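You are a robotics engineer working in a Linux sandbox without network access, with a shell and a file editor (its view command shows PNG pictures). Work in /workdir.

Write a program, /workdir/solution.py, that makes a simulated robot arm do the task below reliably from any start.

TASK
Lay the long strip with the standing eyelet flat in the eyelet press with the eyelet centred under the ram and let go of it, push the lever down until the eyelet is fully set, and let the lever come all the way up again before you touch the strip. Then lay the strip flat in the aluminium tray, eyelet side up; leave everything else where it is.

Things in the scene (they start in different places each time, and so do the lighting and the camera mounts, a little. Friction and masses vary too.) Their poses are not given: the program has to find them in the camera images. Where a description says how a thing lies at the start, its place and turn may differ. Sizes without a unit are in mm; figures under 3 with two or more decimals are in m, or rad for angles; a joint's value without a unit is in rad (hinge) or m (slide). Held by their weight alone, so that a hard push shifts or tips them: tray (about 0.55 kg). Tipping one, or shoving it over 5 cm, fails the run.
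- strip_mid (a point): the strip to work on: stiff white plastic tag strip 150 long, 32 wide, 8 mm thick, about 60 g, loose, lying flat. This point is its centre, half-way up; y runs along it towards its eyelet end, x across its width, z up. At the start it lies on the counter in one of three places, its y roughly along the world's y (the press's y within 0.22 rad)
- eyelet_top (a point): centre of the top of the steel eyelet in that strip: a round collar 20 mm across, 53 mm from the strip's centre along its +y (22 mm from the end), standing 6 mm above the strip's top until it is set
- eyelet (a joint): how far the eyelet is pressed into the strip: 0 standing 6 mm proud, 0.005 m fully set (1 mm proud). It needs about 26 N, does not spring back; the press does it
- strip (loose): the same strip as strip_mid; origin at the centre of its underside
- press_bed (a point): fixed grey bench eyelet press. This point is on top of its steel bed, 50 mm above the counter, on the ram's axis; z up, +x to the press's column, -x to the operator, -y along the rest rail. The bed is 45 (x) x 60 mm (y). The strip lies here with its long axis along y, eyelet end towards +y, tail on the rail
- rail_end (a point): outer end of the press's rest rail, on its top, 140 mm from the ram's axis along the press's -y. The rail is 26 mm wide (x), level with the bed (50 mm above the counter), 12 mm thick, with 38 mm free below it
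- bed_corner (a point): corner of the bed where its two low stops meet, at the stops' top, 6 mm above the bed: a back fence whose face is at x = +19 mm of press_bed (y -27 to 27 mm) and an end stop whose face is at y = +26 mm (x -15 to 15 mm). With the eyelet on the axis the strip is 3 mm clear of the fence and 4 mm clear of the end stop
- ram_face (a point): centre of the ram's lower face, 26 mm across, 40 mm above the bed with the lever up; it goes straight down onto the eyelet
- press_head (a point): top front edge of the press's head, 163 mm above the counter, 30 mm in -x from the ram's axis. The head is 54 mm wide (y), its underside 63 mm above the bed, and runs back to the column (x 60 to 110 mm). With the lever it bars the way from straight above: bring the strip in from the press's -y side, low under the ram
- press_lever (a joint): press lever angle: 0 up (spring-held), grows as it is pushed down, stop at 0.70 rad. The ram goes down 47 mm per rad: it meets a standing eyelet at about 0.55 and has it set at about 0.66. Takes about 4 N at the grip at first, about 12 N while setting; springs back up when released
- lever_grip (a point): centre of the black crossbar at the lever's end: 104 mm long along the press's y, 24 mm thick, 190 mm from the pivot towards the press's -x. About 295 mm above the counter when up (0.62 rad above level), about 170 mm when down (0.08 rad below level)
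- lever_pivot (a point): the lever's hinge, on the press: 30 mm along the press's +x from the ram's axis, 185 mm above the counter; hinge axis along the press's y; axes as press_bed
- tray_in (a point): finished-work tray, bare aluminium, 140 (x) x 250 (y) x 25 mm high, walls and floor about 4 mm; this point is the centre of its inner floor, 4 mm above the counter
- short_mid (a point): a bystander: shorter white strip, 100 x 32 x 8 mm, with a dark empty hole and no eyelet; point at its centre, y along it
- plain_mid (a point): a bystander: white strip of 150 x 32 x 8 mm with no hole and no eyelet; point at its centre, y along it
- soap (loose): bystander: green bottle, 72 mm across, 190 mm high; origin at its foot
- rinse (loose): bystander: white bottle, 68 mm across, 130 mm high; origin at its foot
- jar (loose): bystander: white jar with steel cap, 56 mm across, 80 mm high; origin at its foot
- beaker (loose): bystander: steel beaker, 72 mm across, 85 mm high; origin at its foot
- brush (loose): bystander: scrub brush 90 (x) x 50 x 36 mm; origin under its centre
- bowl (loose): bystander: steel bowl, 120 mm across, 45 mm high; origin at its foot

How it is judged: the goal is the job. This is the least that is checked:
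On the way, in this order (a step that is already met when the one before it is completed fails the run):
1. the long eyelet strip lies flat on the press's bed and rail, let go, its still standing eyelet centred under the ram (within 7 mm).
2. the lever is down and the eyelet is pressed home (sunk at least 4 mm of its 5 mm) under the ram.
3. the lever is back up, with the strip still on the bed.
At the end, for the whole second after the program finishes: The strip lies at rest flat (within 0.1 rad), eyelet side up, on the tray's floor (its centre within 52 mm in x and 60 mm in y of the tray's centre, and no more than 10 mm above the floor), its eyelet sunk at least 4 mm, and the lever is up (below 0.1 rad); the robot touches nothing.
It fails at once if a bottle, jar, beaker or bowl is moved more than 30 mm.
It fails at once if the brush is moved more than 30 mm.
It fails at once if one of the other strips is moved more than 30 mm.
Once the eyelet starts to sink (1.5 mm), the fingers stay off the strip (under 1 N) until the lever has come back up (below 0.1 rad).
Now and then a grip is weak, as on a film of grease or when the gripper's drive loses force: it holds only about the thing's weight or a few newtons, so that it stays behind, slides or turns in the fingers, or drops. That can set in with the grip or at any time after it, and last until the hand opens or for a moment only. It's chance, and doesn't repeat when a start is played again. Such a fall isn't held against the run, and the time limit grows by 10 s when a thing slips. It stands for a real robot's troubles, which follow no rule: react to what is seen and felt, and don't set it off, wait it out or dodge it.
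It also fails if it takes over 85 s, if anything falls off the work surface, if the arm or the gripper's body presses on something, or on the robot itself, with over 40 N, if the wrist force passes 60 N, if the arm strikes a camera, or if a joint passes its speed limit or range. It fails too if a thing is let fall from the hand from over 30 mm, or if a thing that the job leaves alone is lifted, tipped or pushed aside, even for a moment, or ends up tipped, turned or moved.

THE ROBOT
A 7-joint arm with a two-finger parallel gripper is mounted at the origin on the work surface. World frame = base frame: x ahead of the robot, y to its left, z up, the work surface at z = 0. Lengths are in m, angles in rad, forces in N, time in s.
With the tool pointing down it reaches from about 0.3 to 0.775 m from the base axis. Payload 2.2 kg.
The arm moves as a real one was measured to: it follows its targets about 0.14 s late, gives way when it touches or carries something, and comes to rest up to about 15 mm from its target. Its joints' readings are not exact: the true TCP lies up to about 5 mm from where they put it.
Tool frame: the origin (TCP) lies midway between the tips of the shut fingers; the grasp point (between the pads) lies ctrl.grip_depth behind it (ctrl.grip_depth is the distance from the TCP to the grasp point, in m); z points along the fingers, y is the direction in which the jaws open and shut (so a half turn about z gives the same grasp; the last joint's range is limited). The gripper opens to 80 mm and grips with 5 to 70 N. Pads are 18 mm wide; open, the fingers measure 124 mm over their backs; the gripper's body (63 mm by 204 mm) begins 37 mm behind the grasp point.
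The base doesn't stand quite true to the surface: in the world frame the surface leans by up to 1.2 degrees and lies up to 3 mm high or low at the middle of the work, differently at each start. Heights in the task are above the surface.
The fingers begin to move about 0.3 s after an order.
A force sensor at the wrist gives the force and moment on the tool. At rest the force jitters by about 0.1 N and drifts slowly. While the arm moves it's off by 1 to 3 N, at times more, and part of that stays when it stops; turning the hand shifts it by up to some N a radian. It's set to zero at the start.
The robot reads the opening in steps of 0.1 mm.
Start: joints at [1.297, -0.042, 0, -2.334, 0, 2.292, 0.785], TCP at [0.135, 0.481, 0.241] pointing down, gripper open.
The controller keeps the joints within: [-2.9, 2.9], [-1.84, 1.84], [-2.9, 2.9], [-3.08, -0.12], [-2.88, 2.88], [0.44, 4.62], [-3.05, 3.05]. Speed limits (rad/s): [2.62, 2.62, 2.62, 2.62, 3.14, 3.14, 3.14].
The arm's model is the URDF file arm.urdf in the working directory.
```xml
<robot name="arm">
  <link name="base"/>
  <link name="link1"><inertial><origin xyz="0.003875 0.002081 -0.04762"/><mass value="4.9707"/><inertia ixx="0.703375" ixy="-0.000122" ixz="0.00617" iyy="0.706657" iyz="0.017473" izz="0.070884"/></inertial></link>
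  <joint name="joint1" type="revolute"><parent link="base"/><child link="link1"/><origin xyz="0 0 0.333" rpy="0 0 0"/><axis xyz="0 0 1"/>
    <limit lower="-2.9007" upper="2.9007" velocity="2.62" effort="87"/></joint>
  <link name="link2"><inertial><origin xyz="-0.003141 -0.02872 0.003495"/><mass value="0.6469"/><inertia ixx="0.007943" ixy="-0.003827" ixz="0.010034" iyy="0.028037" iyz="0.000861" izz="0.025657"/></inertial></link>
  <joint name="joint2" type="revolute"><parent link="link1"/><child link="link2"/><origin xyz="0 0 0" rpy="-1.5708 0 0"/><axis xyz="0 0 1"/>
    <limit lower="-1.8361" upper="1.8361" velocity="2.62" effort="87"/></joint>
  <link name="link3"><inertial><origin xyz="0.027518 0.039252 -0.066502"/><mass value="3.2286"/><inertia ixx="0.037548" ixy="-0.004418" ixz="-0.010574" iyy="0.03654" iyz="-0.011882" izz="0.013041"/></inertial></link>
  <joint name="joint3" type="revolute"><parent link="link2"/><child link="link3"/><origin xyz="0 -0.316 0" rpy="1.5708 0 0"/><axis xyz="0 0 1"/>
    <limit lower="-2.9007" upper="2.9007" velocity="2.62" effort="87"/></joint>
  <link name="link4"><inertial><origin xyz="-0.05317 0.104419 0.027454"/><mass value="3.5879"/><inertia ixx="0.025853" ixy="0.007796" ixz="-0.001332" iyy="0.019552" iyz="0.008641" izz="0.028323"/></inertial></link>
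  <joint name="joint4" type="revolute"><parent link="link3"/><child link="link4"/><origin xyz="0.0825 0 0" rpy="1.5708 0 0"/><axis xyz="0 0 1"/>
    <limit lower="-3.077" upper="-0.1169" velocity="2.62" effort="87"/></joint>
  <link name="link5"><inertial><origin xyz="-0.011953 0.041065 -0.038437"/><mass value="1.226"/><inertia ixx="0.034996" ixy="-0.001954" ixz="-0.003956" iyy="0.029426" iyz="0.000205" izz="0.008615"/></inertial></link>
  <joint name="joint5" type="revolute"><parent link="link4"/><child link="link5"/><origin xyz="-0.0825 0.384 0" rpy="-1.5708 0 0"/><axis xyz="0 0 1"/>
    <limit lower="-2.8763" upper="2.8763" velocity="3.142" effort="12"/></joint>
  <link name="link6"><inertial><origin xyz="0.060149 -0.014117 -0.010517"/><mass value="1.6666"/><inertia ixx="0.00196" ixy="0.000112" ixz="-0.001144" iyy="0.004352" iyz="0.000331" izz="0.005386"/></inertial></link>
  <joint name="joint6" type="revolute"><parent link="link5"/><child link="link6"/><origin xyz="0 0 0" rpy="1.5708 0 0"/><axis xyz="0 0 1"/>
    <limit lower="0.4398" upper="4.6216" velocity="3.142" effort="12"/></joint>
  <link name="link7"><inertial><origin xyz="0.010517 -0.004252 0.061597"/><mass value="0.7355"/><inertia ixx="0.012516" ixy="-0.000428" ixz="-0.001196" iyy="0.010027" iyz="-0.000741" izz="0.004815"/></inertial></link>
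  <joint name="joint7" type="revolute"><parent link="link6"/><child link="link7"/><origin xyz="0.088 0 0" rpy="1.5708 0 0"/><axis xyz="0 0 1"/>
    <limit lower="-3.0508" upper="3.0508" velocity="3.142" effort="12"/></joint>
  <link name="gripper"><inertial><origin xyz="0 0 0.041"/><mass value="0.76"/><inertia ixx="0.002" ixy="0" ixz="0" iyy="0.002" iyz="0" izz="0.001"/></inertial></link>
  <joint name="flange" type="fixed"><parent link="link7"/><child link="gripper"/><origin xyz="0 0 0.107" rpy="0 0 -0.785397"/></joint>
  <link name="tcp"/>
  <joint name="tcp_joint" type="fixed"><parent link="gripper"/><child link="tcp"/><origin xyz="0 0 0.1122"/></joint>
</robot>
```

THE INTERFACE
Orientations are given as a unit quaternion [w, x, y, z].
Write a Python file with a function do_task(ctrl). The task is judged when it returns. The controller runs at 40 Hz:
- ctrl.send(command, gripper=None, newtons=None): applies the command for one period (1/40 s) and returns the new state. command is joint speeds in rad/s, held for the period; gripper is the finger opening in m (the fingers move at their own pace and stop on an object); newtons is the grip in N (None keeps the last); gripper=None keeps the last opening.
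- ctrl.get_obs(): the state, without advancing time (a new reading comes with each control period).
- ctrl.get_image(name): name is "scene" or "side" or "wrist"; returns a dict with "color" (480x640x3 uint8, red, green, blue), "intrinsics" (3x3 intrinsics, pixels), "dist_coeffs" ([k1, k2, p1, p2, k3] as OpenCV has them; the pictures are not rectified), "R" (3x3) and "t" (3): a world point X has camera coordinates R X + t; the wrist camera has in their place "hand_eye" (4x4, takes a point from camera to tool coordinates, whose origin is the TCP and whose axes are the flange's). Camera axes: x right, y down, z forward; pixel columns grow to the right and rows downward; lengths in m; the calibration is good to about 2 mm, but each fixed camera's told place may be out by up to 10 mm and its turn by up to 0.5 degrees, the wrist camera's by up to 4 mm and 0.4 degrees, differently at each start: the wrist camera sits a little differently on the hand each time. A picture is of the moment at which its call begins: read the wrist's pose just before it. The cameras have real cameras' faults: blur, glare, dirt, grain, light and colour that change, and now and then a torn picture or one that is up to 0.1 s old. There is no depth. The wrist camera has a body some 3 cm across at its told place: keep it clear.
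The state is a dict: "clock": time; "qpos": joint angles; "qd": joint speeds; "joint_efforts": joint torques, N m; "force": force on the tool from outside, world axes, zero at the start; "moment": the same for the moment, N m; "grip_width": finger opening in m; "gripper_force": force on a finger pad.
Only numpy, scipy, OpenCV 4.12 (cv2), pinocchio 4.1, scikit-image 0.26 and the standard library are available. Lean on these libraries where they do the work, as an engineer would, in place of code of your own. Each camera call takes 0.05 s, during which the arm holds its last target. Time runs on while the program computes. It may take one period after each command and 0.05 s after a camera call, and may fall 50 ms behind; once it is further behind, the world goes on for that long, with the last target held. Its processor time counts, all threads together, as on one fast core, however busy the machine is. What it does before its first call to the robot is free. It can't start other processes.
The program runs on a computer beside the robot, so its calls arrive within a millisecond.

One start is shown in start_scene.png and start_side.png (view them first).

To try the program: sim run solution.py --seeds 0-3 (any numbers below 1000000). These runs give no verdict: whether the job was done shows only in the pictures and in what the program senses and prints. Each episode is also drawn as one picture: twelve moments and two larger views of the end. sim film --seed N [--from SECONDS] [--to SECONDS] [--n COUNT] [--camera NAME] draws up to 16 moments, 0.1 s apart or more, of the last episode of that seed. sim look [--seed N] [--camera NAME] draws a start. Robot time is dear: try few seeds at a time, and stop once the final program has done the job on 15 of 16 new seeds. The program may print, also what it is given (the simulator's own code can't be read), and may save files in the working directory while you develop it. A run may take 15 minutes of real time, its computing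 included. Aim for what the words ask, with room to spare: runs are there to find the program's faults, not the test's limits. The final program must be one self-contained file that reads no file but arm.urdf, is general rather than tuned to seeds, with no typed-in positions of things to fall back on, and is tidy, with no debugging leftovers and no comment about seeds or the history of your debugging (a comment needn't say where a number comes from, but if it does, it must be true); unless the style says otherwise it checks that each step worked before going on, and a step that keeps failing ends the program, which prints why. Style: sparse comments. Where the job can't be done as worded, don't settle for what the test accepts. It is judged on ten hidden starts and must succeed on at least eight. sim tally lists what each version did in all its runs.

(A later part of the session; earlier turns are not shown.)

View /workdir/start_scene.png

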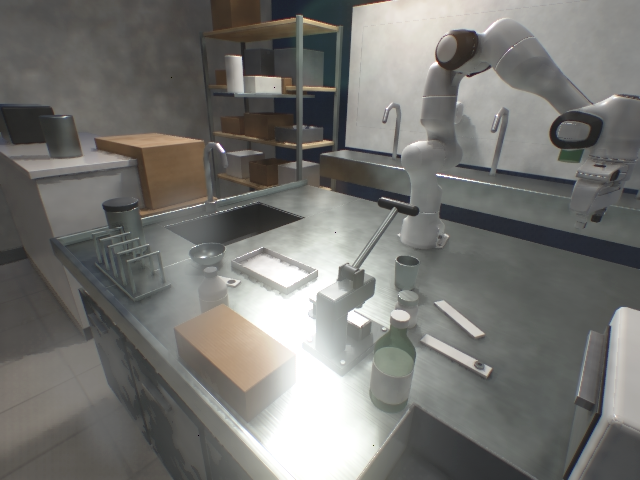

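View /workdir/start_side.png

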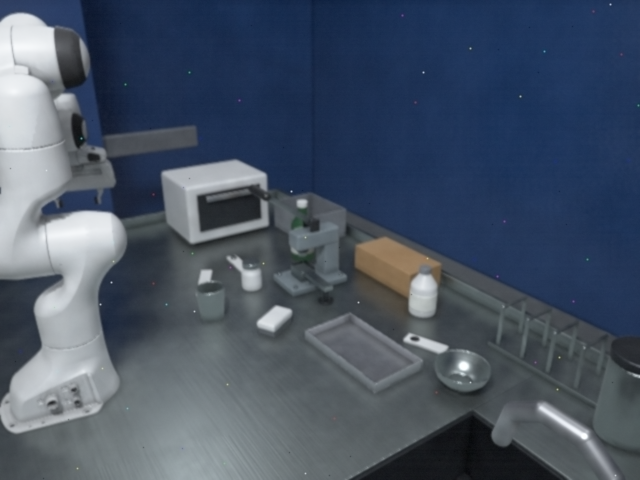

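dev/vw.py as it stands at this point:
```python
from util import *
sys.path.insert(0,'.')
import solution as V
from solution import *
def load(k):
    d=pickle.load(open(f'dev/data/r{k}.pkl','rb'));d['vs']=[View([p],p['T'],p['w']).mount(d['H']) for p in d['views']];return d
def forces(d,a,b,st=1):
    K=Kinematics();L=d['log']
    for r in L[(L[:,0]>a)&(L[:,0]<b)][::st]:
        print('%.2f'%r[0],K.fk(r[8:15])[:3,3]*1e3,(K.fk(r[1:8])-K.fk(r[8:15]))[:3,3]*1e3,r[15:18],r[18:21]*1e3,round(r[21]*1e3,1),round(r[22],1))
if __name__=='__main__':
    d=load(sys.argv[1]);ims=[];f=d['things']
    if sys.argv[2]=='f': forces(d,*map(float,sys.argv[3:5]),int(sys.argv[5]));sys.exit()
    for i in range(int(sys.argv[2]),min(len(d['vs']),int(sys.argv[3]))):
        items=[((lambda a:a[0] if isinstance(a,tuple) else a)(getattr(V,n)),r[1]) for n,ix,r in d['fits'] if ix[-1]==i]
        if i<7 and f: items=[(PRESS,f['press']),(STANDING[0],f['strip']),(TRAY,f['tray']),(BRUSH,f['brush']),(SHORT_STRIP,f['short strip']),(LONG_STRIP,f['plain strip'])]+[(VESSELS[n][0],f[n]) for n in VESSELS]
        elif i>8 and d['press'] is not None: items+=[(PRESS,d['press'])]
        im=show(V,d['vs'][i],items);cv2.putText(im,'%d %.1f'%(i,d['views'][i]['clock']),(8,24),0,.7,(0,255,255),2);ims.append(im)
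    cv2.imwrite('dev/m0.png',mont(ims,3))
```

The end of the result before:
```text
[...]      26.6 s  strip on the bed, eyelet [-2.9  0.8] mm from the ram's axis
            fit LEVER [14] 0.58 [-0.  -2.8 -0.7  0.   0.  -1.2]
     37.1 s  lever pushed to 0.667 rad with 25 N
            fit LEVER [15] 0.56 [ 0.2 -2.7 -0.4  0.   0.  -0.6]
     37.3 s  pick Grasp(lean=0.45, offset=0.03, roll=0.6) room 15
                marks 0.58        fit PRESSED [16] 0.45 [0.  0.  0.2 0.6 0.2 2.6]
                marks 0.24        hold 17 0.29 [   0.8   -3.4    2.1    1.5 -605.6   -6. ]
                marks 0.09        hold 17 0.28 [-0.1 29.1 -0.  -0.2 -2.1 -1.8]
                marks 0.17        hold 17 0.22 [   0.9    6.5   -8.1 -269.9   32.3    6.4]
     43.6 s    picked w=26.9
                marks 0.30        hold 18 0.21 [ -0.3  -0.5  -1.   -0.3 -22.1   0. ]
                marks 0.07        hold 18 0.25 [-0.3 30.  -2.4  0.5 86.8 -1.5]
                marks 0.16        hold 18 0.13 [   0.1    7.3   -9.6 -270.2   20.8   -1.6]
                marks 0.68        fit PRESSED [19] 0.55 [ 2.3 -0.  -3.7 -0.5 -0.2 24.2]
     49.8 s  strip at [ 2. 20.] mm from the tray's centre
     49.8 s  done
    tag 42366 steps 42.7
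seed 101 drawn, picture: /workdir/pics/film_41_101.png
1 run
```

```bash
cd /workdir && sim tally | tail -2; python3 dev/vw.py 101 8 20; python3 dev/vw.py 101 f 23.5 26 4; python3 dev/vw.py 101 f 40.5 49 4
```

View /workdir/dev/m0.png

```text
version 15, dev/try.py: 1 runs, on seeds 101; peak wrist force 27 N, highest fall 2 mm, largest shift of a thing to be left alone 0 mm
The program as it stands hasn't run.
23.52 [ 644.6 -188.3   72.3] [ 0.4  2.2 -0.3] [-1.4 -0.3 -1.6] [-521.1  881.5   18. ] 31.1 60.0
23.62 [ 646.4 -179.3   71.3] [ 0.5  3.1 -0.1] [-0.4 -0.3 -1.2] [-554.1  857.6   11.2] 31.1 60.0
23.72 [ 648.1 -170.    70.4] [ 0.7  3.5 -0.1] [-0.1 -1.1 -0.6] [-571.6  874.2   -2.3] 31.1 60.0
23.82 [ 650.1 -159.8   70. ] [ 0.5  1.8 -0.1] [-1.3  0.4 -0.7] [-493.4  875.2   46.8] 31.1 60.0
23.92 [ 651.4 -153.5   70.2] [-0.1 -0.9 -0.3] [-0.3  1.4 -1.4] [-453.7  862.    66.1] 31.1 60.0
24.02 [ 651.4 -153.5   70.1] [ 0.  -0.7 -0.1] [-0.7 -0.4 -1. ] [-579.4  883.8  -17.2] 31.1 60.0
24.12 [ 651.3 -153.6   70.1] [ 0.1 -0.5 -0.1] [-0.5 -0.4 -0.8] [-555.7  871.2   -3. ] 31.1 60.0
24.22 [ 651.3 -153.6   70. ] [ 0.1 -0.6 -0.7] [-0.8 -0.5 -0.4] [-541.2  857.6  -16.1] 31.1 60.0
24.32 [ 651.5 -153.3   68.6] [-0.  -0.9 -1.1] [-0.7 -0.2 -0.5] [-559.8  862.    15.2] 31.1 60.0
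24.42 [ 651.8 -153.4   66.4] [-0.3 -0.7 -0.6] [-0.3 -0.3 -1.5] [-556.9  868.9   -1.2] 31.1 60.0
24.52 [ 651.7 -153.6   64.3] [-0.2 -0.6 -0.3] [-0.7 -0.5 -1. ] [-559.1  869.1    5. ] 31.1 60.0
24.62 [ 651.7 -153.8   62.9] [-0.2 -0.4 -0.8] [-0.2 -0.1  0.9] [-246.3  679.2   12.2] 31.1 60.0
24.72 [ 651.9 -153.9   62.1] [-0.5 -0.3 -1.7] [0.7 0.2 1.9] [-17.1 464.4 -23. ] 31.1 60.0
24.82 [ 652.4 -154.    61.5] [-0.9 -0.2 -2. ] [-2.6 -0.4  3.9] [ 45.  635.7 105.8] 31.1 60.0
24.92 [ 652.3 -154.    61.4] [-0.8 -0.2 -1.2] [-0.5  0.   3.9] [ 47.2 346.3 -46.8] 31.1 60.0
25.02 [ 652.3 -154.1   61.5] [-0.8 -0.1 -0.1] [-0.9  0.6  3.2] [ 39.3 518.4  91.8] 31.1 60.0
25.12 [ 652.2 -154.1   61.5] [-0.8 -0.1  0.1] [-0.9  0.6  3.1] [ 58.3 494.1  84.3] 31.1 60.0
25.22 [ 652.2 -154.1   61.6] [-0.8 -0.1 -0. ] [-0.5  0.3  2.1] [-26.  511.4  47.5] 31.1 60.0
25.32 [ 652.1 -154.1   61.8] [-0.7 -0.1 -0.2] [-0.2  0.3  2. ] [  2.2 490.8  21.2] 31.1 60.0
25.42 [ 652.1 -154.1   61.8] [-0.6 -0.1 -0.2] [0.1 0.3 1.9] [ -5.6 464.3   7.5] 31.1 60.0
25.52 [ 651.1 -154.6   60.3] [0.3 0.4 1.3] [-1.2 -0.2 -0.8] [-486.1  808.1    3.4] 37.3 0.0
25.62 [ 650.9 -154.9   59.8] [0.6 0.7 1.8] [-0.3 -0.1 -0.4] [-475.7  810.9    7. ] 45.8 0.0
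25.72 [ 650.9 -155.    60. ] [0.4 0.8 1.8] [-0.7 -0.5 -0.7] [-484.5  800.6   -5.5] 47.7 0.0
25.82 [ 650.1 -154.6   61.7] [-1.5  0.1  3.2] [-0.3  0.  -1. ] [-488.9  810.   -12.1] 48.0 0.0
25.92 [ 645.3 -155.9   68.5] [-2.4 -2.6  3.3] [ 0.1  1.2 -1.5] [-372.7  781.6   83.8] 48.0 0.0
40.52 [ 641.6 -145.9   67. ] [ 0.8  1.4 -1.2] [-1.8  0.1  0.5] [-633.8  728.5   47. ] 48.0 0.0
40.62 [ 644.6 -141.4   63.2] [-0.2  0.1 -0.6] [-1.2  0.5  0.5] [-633.2  737.3   38.8] 48.0 0.0
40.73 [ 645.4 -140.7   62.1] [-0.6 -0.3  0.1] [-1.2 -0.4 -0.5] [-671.3  790.1   11.6] 48.0 0.0
40.83 [ 645.3 -140.8   62.1] [-0.4 -0.2 -0.2] [-1.  -0.2  0. ] [-662.4  741.3   12.1] 48.0 0.0
40.92 [ 645.2 -140.8   61.5] [ 0.8 -0.2 -0.9] [-0.8  0.2 -0.1] [-652.8  775.    30.3] 48.0 0.0
41.02 [ 646.8 -141.1   59.7] [ 0.9  0.1 -1.4] [-0.6 -0.6  0.2] [-658.4  745.8   -4. ] 48.0 0.0
41.12 [ 649.1 -140.7   56.8] [ 0.4 -0.2 -1. ] [-0.5 -0.1  0.9] [-646.1  744.7   -5.7] 48.0 0.0
41.23 [ 650.8 -140.6   53.8] [ 0.3 -0.4 -0.4] [-1.1 -0.6 -0.5] [-655.2  741.3   32.1] 48.0 0.0
41.33 [ 652.4 -141.    51.2] [ 0.5  0.1 -0.3] [-1.4 -0.   1. ] [-663.8  752.2   12.7] 48.0 0.0
41.42 [ 654.2 -141.1   49.1] [ 0.5  0.2 -0.6] [-1.6 -0.7  0.3] [-658.8  748.7   10.3] 48.0 0.0
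41.52 [ 656.  -140.8   47. ] [ 0.  -0.1 -0.5] [-1.1 -0.5 -0.1] [-664.4  738.1    3.6] 48.0 0.0
41.62 [ 656.7 -140.7   45.9] [-0.2 -0.2  0. ] [-0.7 -0.6 -0.1] [-651.4  732.8   -9.1] 48.0 0.0
41.73 [ 656.6 -140.7   45.7] [-0.2 -0.2  0.2] [-0.9 -0.3 -0. ] [-644.3  770.1   19.6] 48.0 0.0
41.83 [ 656.6 -140.7   45.7] [-0.2 -0.2  0.2] [-0.8 -0.3  0.1] [-664.2  737.8   -4.1] 48.0 0.0
41.92 [ 656.6 -140.7   45.7] [-0.2 -0.2  0.2] [-0.8 -0.3  0. ] [-652.2  759.1    7.3] 48.0 0.0
42.02 [ 656.6 -140.7   45.7] [-0.2 -0.2  0.2] [-0.8 -0.2  0.3] [-641.7  748.7    5.9] 45.9 0.0
42.12 [ 656.6 -140.7   45.7] [-0.2 -0.2  0.2] [-0.9 -0.6  0.2] [-648.6  752.1    7.1] 37.2 0.0
42.23 [ 657.5 -140.7   47.2] [-1.  -0.3 -1.4] [-12.4  -0.1   9.9] [ 248.4 1000.   981.7] 28.3 59.8
42.33 [ 657.1 -140.7   47.1] [-0.6 -0.2 -1.3] [-3.5  0.8  4.4] [-40.   89.4 228.8] 28.0 59.6
42.42 [ 657.1 -140.7   47.2] [-1.2 -0.2 -0.5] [-2.1  0.6  2.6] [-181.2   50.2   77.9] 28.0 59.6
42.52 [ 655.4 -140.8   48. ] [-2.7 -0.3  3.3] [ 0.2  0.4 -0.9] [-742.1  780.2  -30.9] 27.2 59.8
42.62 [ 650.3 -142.2   52.6] [-1.7 -1.8  4. ] [-1.   0.2 -0.6] [-608.4  774.2   90.3] 26.9 59.9
42.73 [ 646.6 -149.9   57.2] [ 0.3 -2.3  0.7] [-1.1  1.4 -0.5] [-676.7  816.3   61.8] 26.9 59.9
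42.83 [ 645.3 -160.2   57.5] [ 0.8 -2.   0.3] [-0.4  0.1 -0.3] [-724.2  779.8   -2.2] 26.9 59.9
42.92 [ 644.8 -169.1   56.9] [ 0.5 -3.1  0.9] [0.4 0.2 0.3] [-746.2  809.5   14.9] 26.9 59.9
43.02 [ 644.6 -178.8   56.5] [-0.  -3.3  1.2] [-0.1 -0.   0.1] [-738.7  803.1   10.7] 26.9 59.9
43.12 [ 644.  -189.4   56.7] [-0.2 -2.7  0.8] [-0.8 -0.1 -0.4] [-734.3  787.     9.7] 26.9 59.9
43.23 [ 643.  -199.1   57. ] [ 0.2 -1.1  0.5] [-0.6 -0.8 -1. ] [-808.6  827.6  -38.7] 26.9 59.9
43.33 [ 642.7 -203.4   57.2] [0.2 0.4 0.3] [-1.1 -1.2 -0.9] [-847.3  835.4  -44.8] 26.9 59.9
43.42 [ 642.9 -203.4   57.3] [0.  0.2 0.1] [-0.8 -0.3 -0.9] [-751.4  771.9   -9.1] 26.9 59.9
43.52 [ 642.9 -203.4   57.3] [0.  0.2 0.1] [-1.  -0.1 -1.1] [-763.1  826.4   12.8] 26.9 59.9
43.92 [ 642.9 -203.4   57.4] [0.  0.3 0.7] [-1.5  0.4 -1.2] [-768.4  838.1   42.3] 26.9 59.9
44.02 [ 642.9 -204.2   60.2] [-0.5  0.7  1.9] [-1.3 -0.3 -2.2] [-822.4  831.6  -37.3] 26.9 59.9
44.12 [ 640.3 -204.7   66.2] [-2.2 -1.5 -0.1] [-0.8  0.9  0.2] [-652.9  641.5   19.6] 26.9 59.9
44.23 [ 630.9 -209.9   67.7] [-3.1 -3.4 -0.7] [ 0.7  1.  -1.4] [-669.5  586.4   26.5] 26.9 59.9
44.33 [ 616.5 -221.    69.4] [-2.7 -4.2  2. ] [-1.7  1.8 -1.9] [-790.4  603.9   70.7] 26.9 59.9
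44.42 [ 604.1 -233.8   82.3] [-3.3 -3.7  4.3] [-0.2  1.3 -0.2] [-806.4  409.2   28. ] 26.9 59.9
44.52 [ 593.9 -243.8  106.7] [-3.3 -3.1  6.8] [-1.   0.4 -0.9] [-772.8  236.9   18.3] 26.9 59.9
44.62 [ 585.  -250.5  140.7] [-2.2 -1.2  9.9] [ 1.3 -1.5 -0.2] [-807.5  136.    34.5] 26.9 59.9
44.73 [ 578.1 -251.6  183.9] [-2.   0.5 10.2] [-1.1 -2.1  1. ] [-769.7   41.2    0.5] 26.9 59.9
44.83 [ 570.3 -248.9  224.5] [-3.6 -1.7  1.5] [ 2.5 -0.   4.3] [-349.9 -135.4  -19.7] 26.9 59.9
44.92 [ 557.  -253.7  237.8] [-5.8 -6.1 -9.7] [0.2 4.  6.5] [-177.  -167.   -18.2] 26.9 59.9
45.02 [ 536.3 -271.4  217.9] [ -7.4  -6.8 -11.4] [-0.3  0.8  0.6] [-583.3 -129.9   -6.5] 26.9 59.9
45.12 [ 510.3 -293.6  188.1] [-7.9 -4.9 -7.3] [0.5 1.5 0.4] [-860.4  -60.6   13.2] 26.9 59.9
45.23 [ 482.9 -313.3  165.5] [-8.7 -4.5 -7.5] [-0.2  0.   0.5] [-776.9  -15.6   50.3] 26.9 59.9
45.33 [ 457.5 -329.5  147.6] [-6.8 -2.6 -5.5] [-2.3 -0.5 -0.8] [-890.6   94.7   65. ] 26.9 59.9
45.42 [ 440.2 -338.5  136.3] [-1.5 -0.6 -1.5] [-4.2 -0.2 -1.9] [-880.1  209.9  125.8] 26.9 59.9
45.52 [ 435.4 -340.8  133.7] [ 0.7  0.4 -0.3] [-1.6  0.1  0.6] [-695.2   41.1   33.1] 26.9 59.9
45.62 [ 435.5 -340.8  133.8] [ 0.5  0.4 -0.4] [-1.2 -0.   1.1] [-671.7   -7.6   23.7] 26.9 59.9
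45.73 [ 435.5 -340.9  133.8] [ 0.6  0.4 -0.4] [-1.2 -0.1  1. ] [-686.7  -10.7   20. ] 26.9 59.9
46.02 [ 435.5 -340.8  133.7] [ 0.6  0.3 -1.5] [-1.5 -0.2  1.6] [-681.   -47.9   20.1] 26.9 59.9
46.12 [ 435.7 -340.9  130. ] [ 0.8  0.2 -4.6] [-0.6  0.6  1.6] [-637.8   -9.2   52.3] 26.9 59.9
46.22 [ 436.3 -340.8  118.5] [ 0.6 -0.3 -4.6] [-0.9  0.1  0.6] [-669.8  -49.    28.1] 26.9 59.9
46.32 [ 436.2 -341.   104.6] [ 1.3 -0.5 -2.7] [-1.3 -0.3  1. ] [-715.8   -1.6   37.1] 26.9 59.9
46.42 [ 436.9 -341.9   92.9] [ 1.2  0.1 -3. ] [-0.7 -0.2  1.2] [-700.2    8.1   34.3] 26.9 59.9
46.52 [ 437.8 -342.6   82. ] [ 0.7  0.4 -4.1] [-1.3  0.1  1.9] [-689.6  -29.    29.6] 26.9 59.9
46.62 [ 438.5 -342.6   69.8] [ 0.6  0.  -3.9] [-1.9 -0.5  2.8] [-688.3  -20.3   28. ] 26.9 59.9
46.72 [ 439.1 -342.6   57.1] [ 0.4 -0.3 -3.1] [-2.5 -0.4  2. ] [-675.6  -22.4   23.1] 26.9 59.9
46.82 [ 439.7 -343.3   44.9] [ 0.4  0.  -2.9] [-1.7 -0.1 -0.5] [-696.6  -33.5   39.2] 26.9 59.9
46.92 [ 440.  -343.9   33.1] [ 0.3  0.4 -3.1] [-1.  -0.8 -0. ] [-720.6  -19.5   36.5] 26.9 59.9
47.02 [ 440.4 -343.8   22.2] [-0.   0.2 -1.6] [-0.8 -0.4  0.6] [-731.4  -23.2   25.9] 26.9 59.9
47.12 [ 440.3 -343.6   16.6] [0.  0.1 1. ] [-0.9  0.6 -0.7] [-795.   -36.4    7.4] 26.9 59.9
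47.22 [ 440.5 -343.7   17. ] [-0.1  0.2  0.5] [-1.3  0.   1. ] [-665.1    3.    38.2] 26.9 59.9
47.32 [ 440.5 -343.7   17.1] [-0.2  0.2  0.4] [-1.3 -0.   1.4] [-692.3  -29.6   19.2] 26.9 59.9
47.42 [ 440.6 -343.7   17. ] [-0.2  0.2 -0.7] [-1.3  0.4  1.3] [-683.7   -4.7   35.2] 26.9 59.9
47.52 [ 440.2 -343.3   15.7] [ 0.1 -0.2 -1.2] [-0.4  0.3  1.3] [-673.5   -7.4   35. ] 26.9 59.9
47.62 [ 439.9 -343.3   13.2] [ 0.5 -0.2 -0.5] [-1.3 -0.2  1. ] [-711.1  -13.5   14.7] 26.9 59.9
47.72 [ 439.9 -343.3   11.1] [ 0.5 -0.2 -0.2] [-1.   0.3  0.8] [-686.3    0.1   28.7] 26.9 59.9
47.82 [ 440.  -343.6    9.6] [ 0.4  0.1 -0.4] [-1.2  0.2  0.3] [-719.8  -17.9   27.4] 26.9 59.9
47.92 [ 440.  -343.5    8.1] [ 0.4 -0.  -0.8] [-2.   0.6  1.6] [-646.1  -11.7   55.2] 26.9 60.1
48.02 [ 440.2 -343.5    7.4] [ 0.2  0.  -1.4] [-3.9  1.4  6.2] [-14.5 396.8 250.2] 26.9 62.6
48.12 [ 440.4 -343.6    7.5] [ 0.   0.1 -1.1] [-3.2  1.2  5.5] [-145.5  245.2  176.2] 26.9 62.2
48.22 [ 440.4 -343.6    7.5] [ 0.   0.1 -0.3] [-3.1  1.   5.6] [-152.1  238.8  175.7] 26.9 62.1
48.32 [ 440.4 -343.6    7.5] [ 0.   0.1 -0.1] [-3.1  1.1  5.5] [-151.4  241.5  181.8] 26.9 62.1
48.42 [ 440.4 -343.6    7.5] [ 0.   0.1 -0.1] [-3.   1.1  5.5] [-141.6  242.3  175.4] 26.9 62.1
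48.52 [ 440.4 -343.6    7.5] [ 0.   0.1 -0.1] [-3.1  1.1  5.6] [-150.4  235.5  181.7] 26.9 62.1
48.62 [ 440.4 -343.6    7.5] [ 0.   0.1 -0.1] [-3.2  1.1  5.5] [-147.7  234.3  181.7] 26.9 62.1
48.72 [ 440.4 -343.6    7.5] [-0.   0.1 -0.1] [-2.2  0.2  5.7] [-248.5   53.4   90.1] 33.2 1.9
48.82 [ 440.4 -343.6    7.5] [-0.   0.1 -0.1] [-2.3  0.2  5.9] [-256.8   82.9  103.7] 42.6 1.9
48.92 [ 440.4 -343.6    7.5] [-0.   0.1 -0.1] [-2.4  0.3  6. ] [-248.7   83.2  116.9] 47.3 2.0
```

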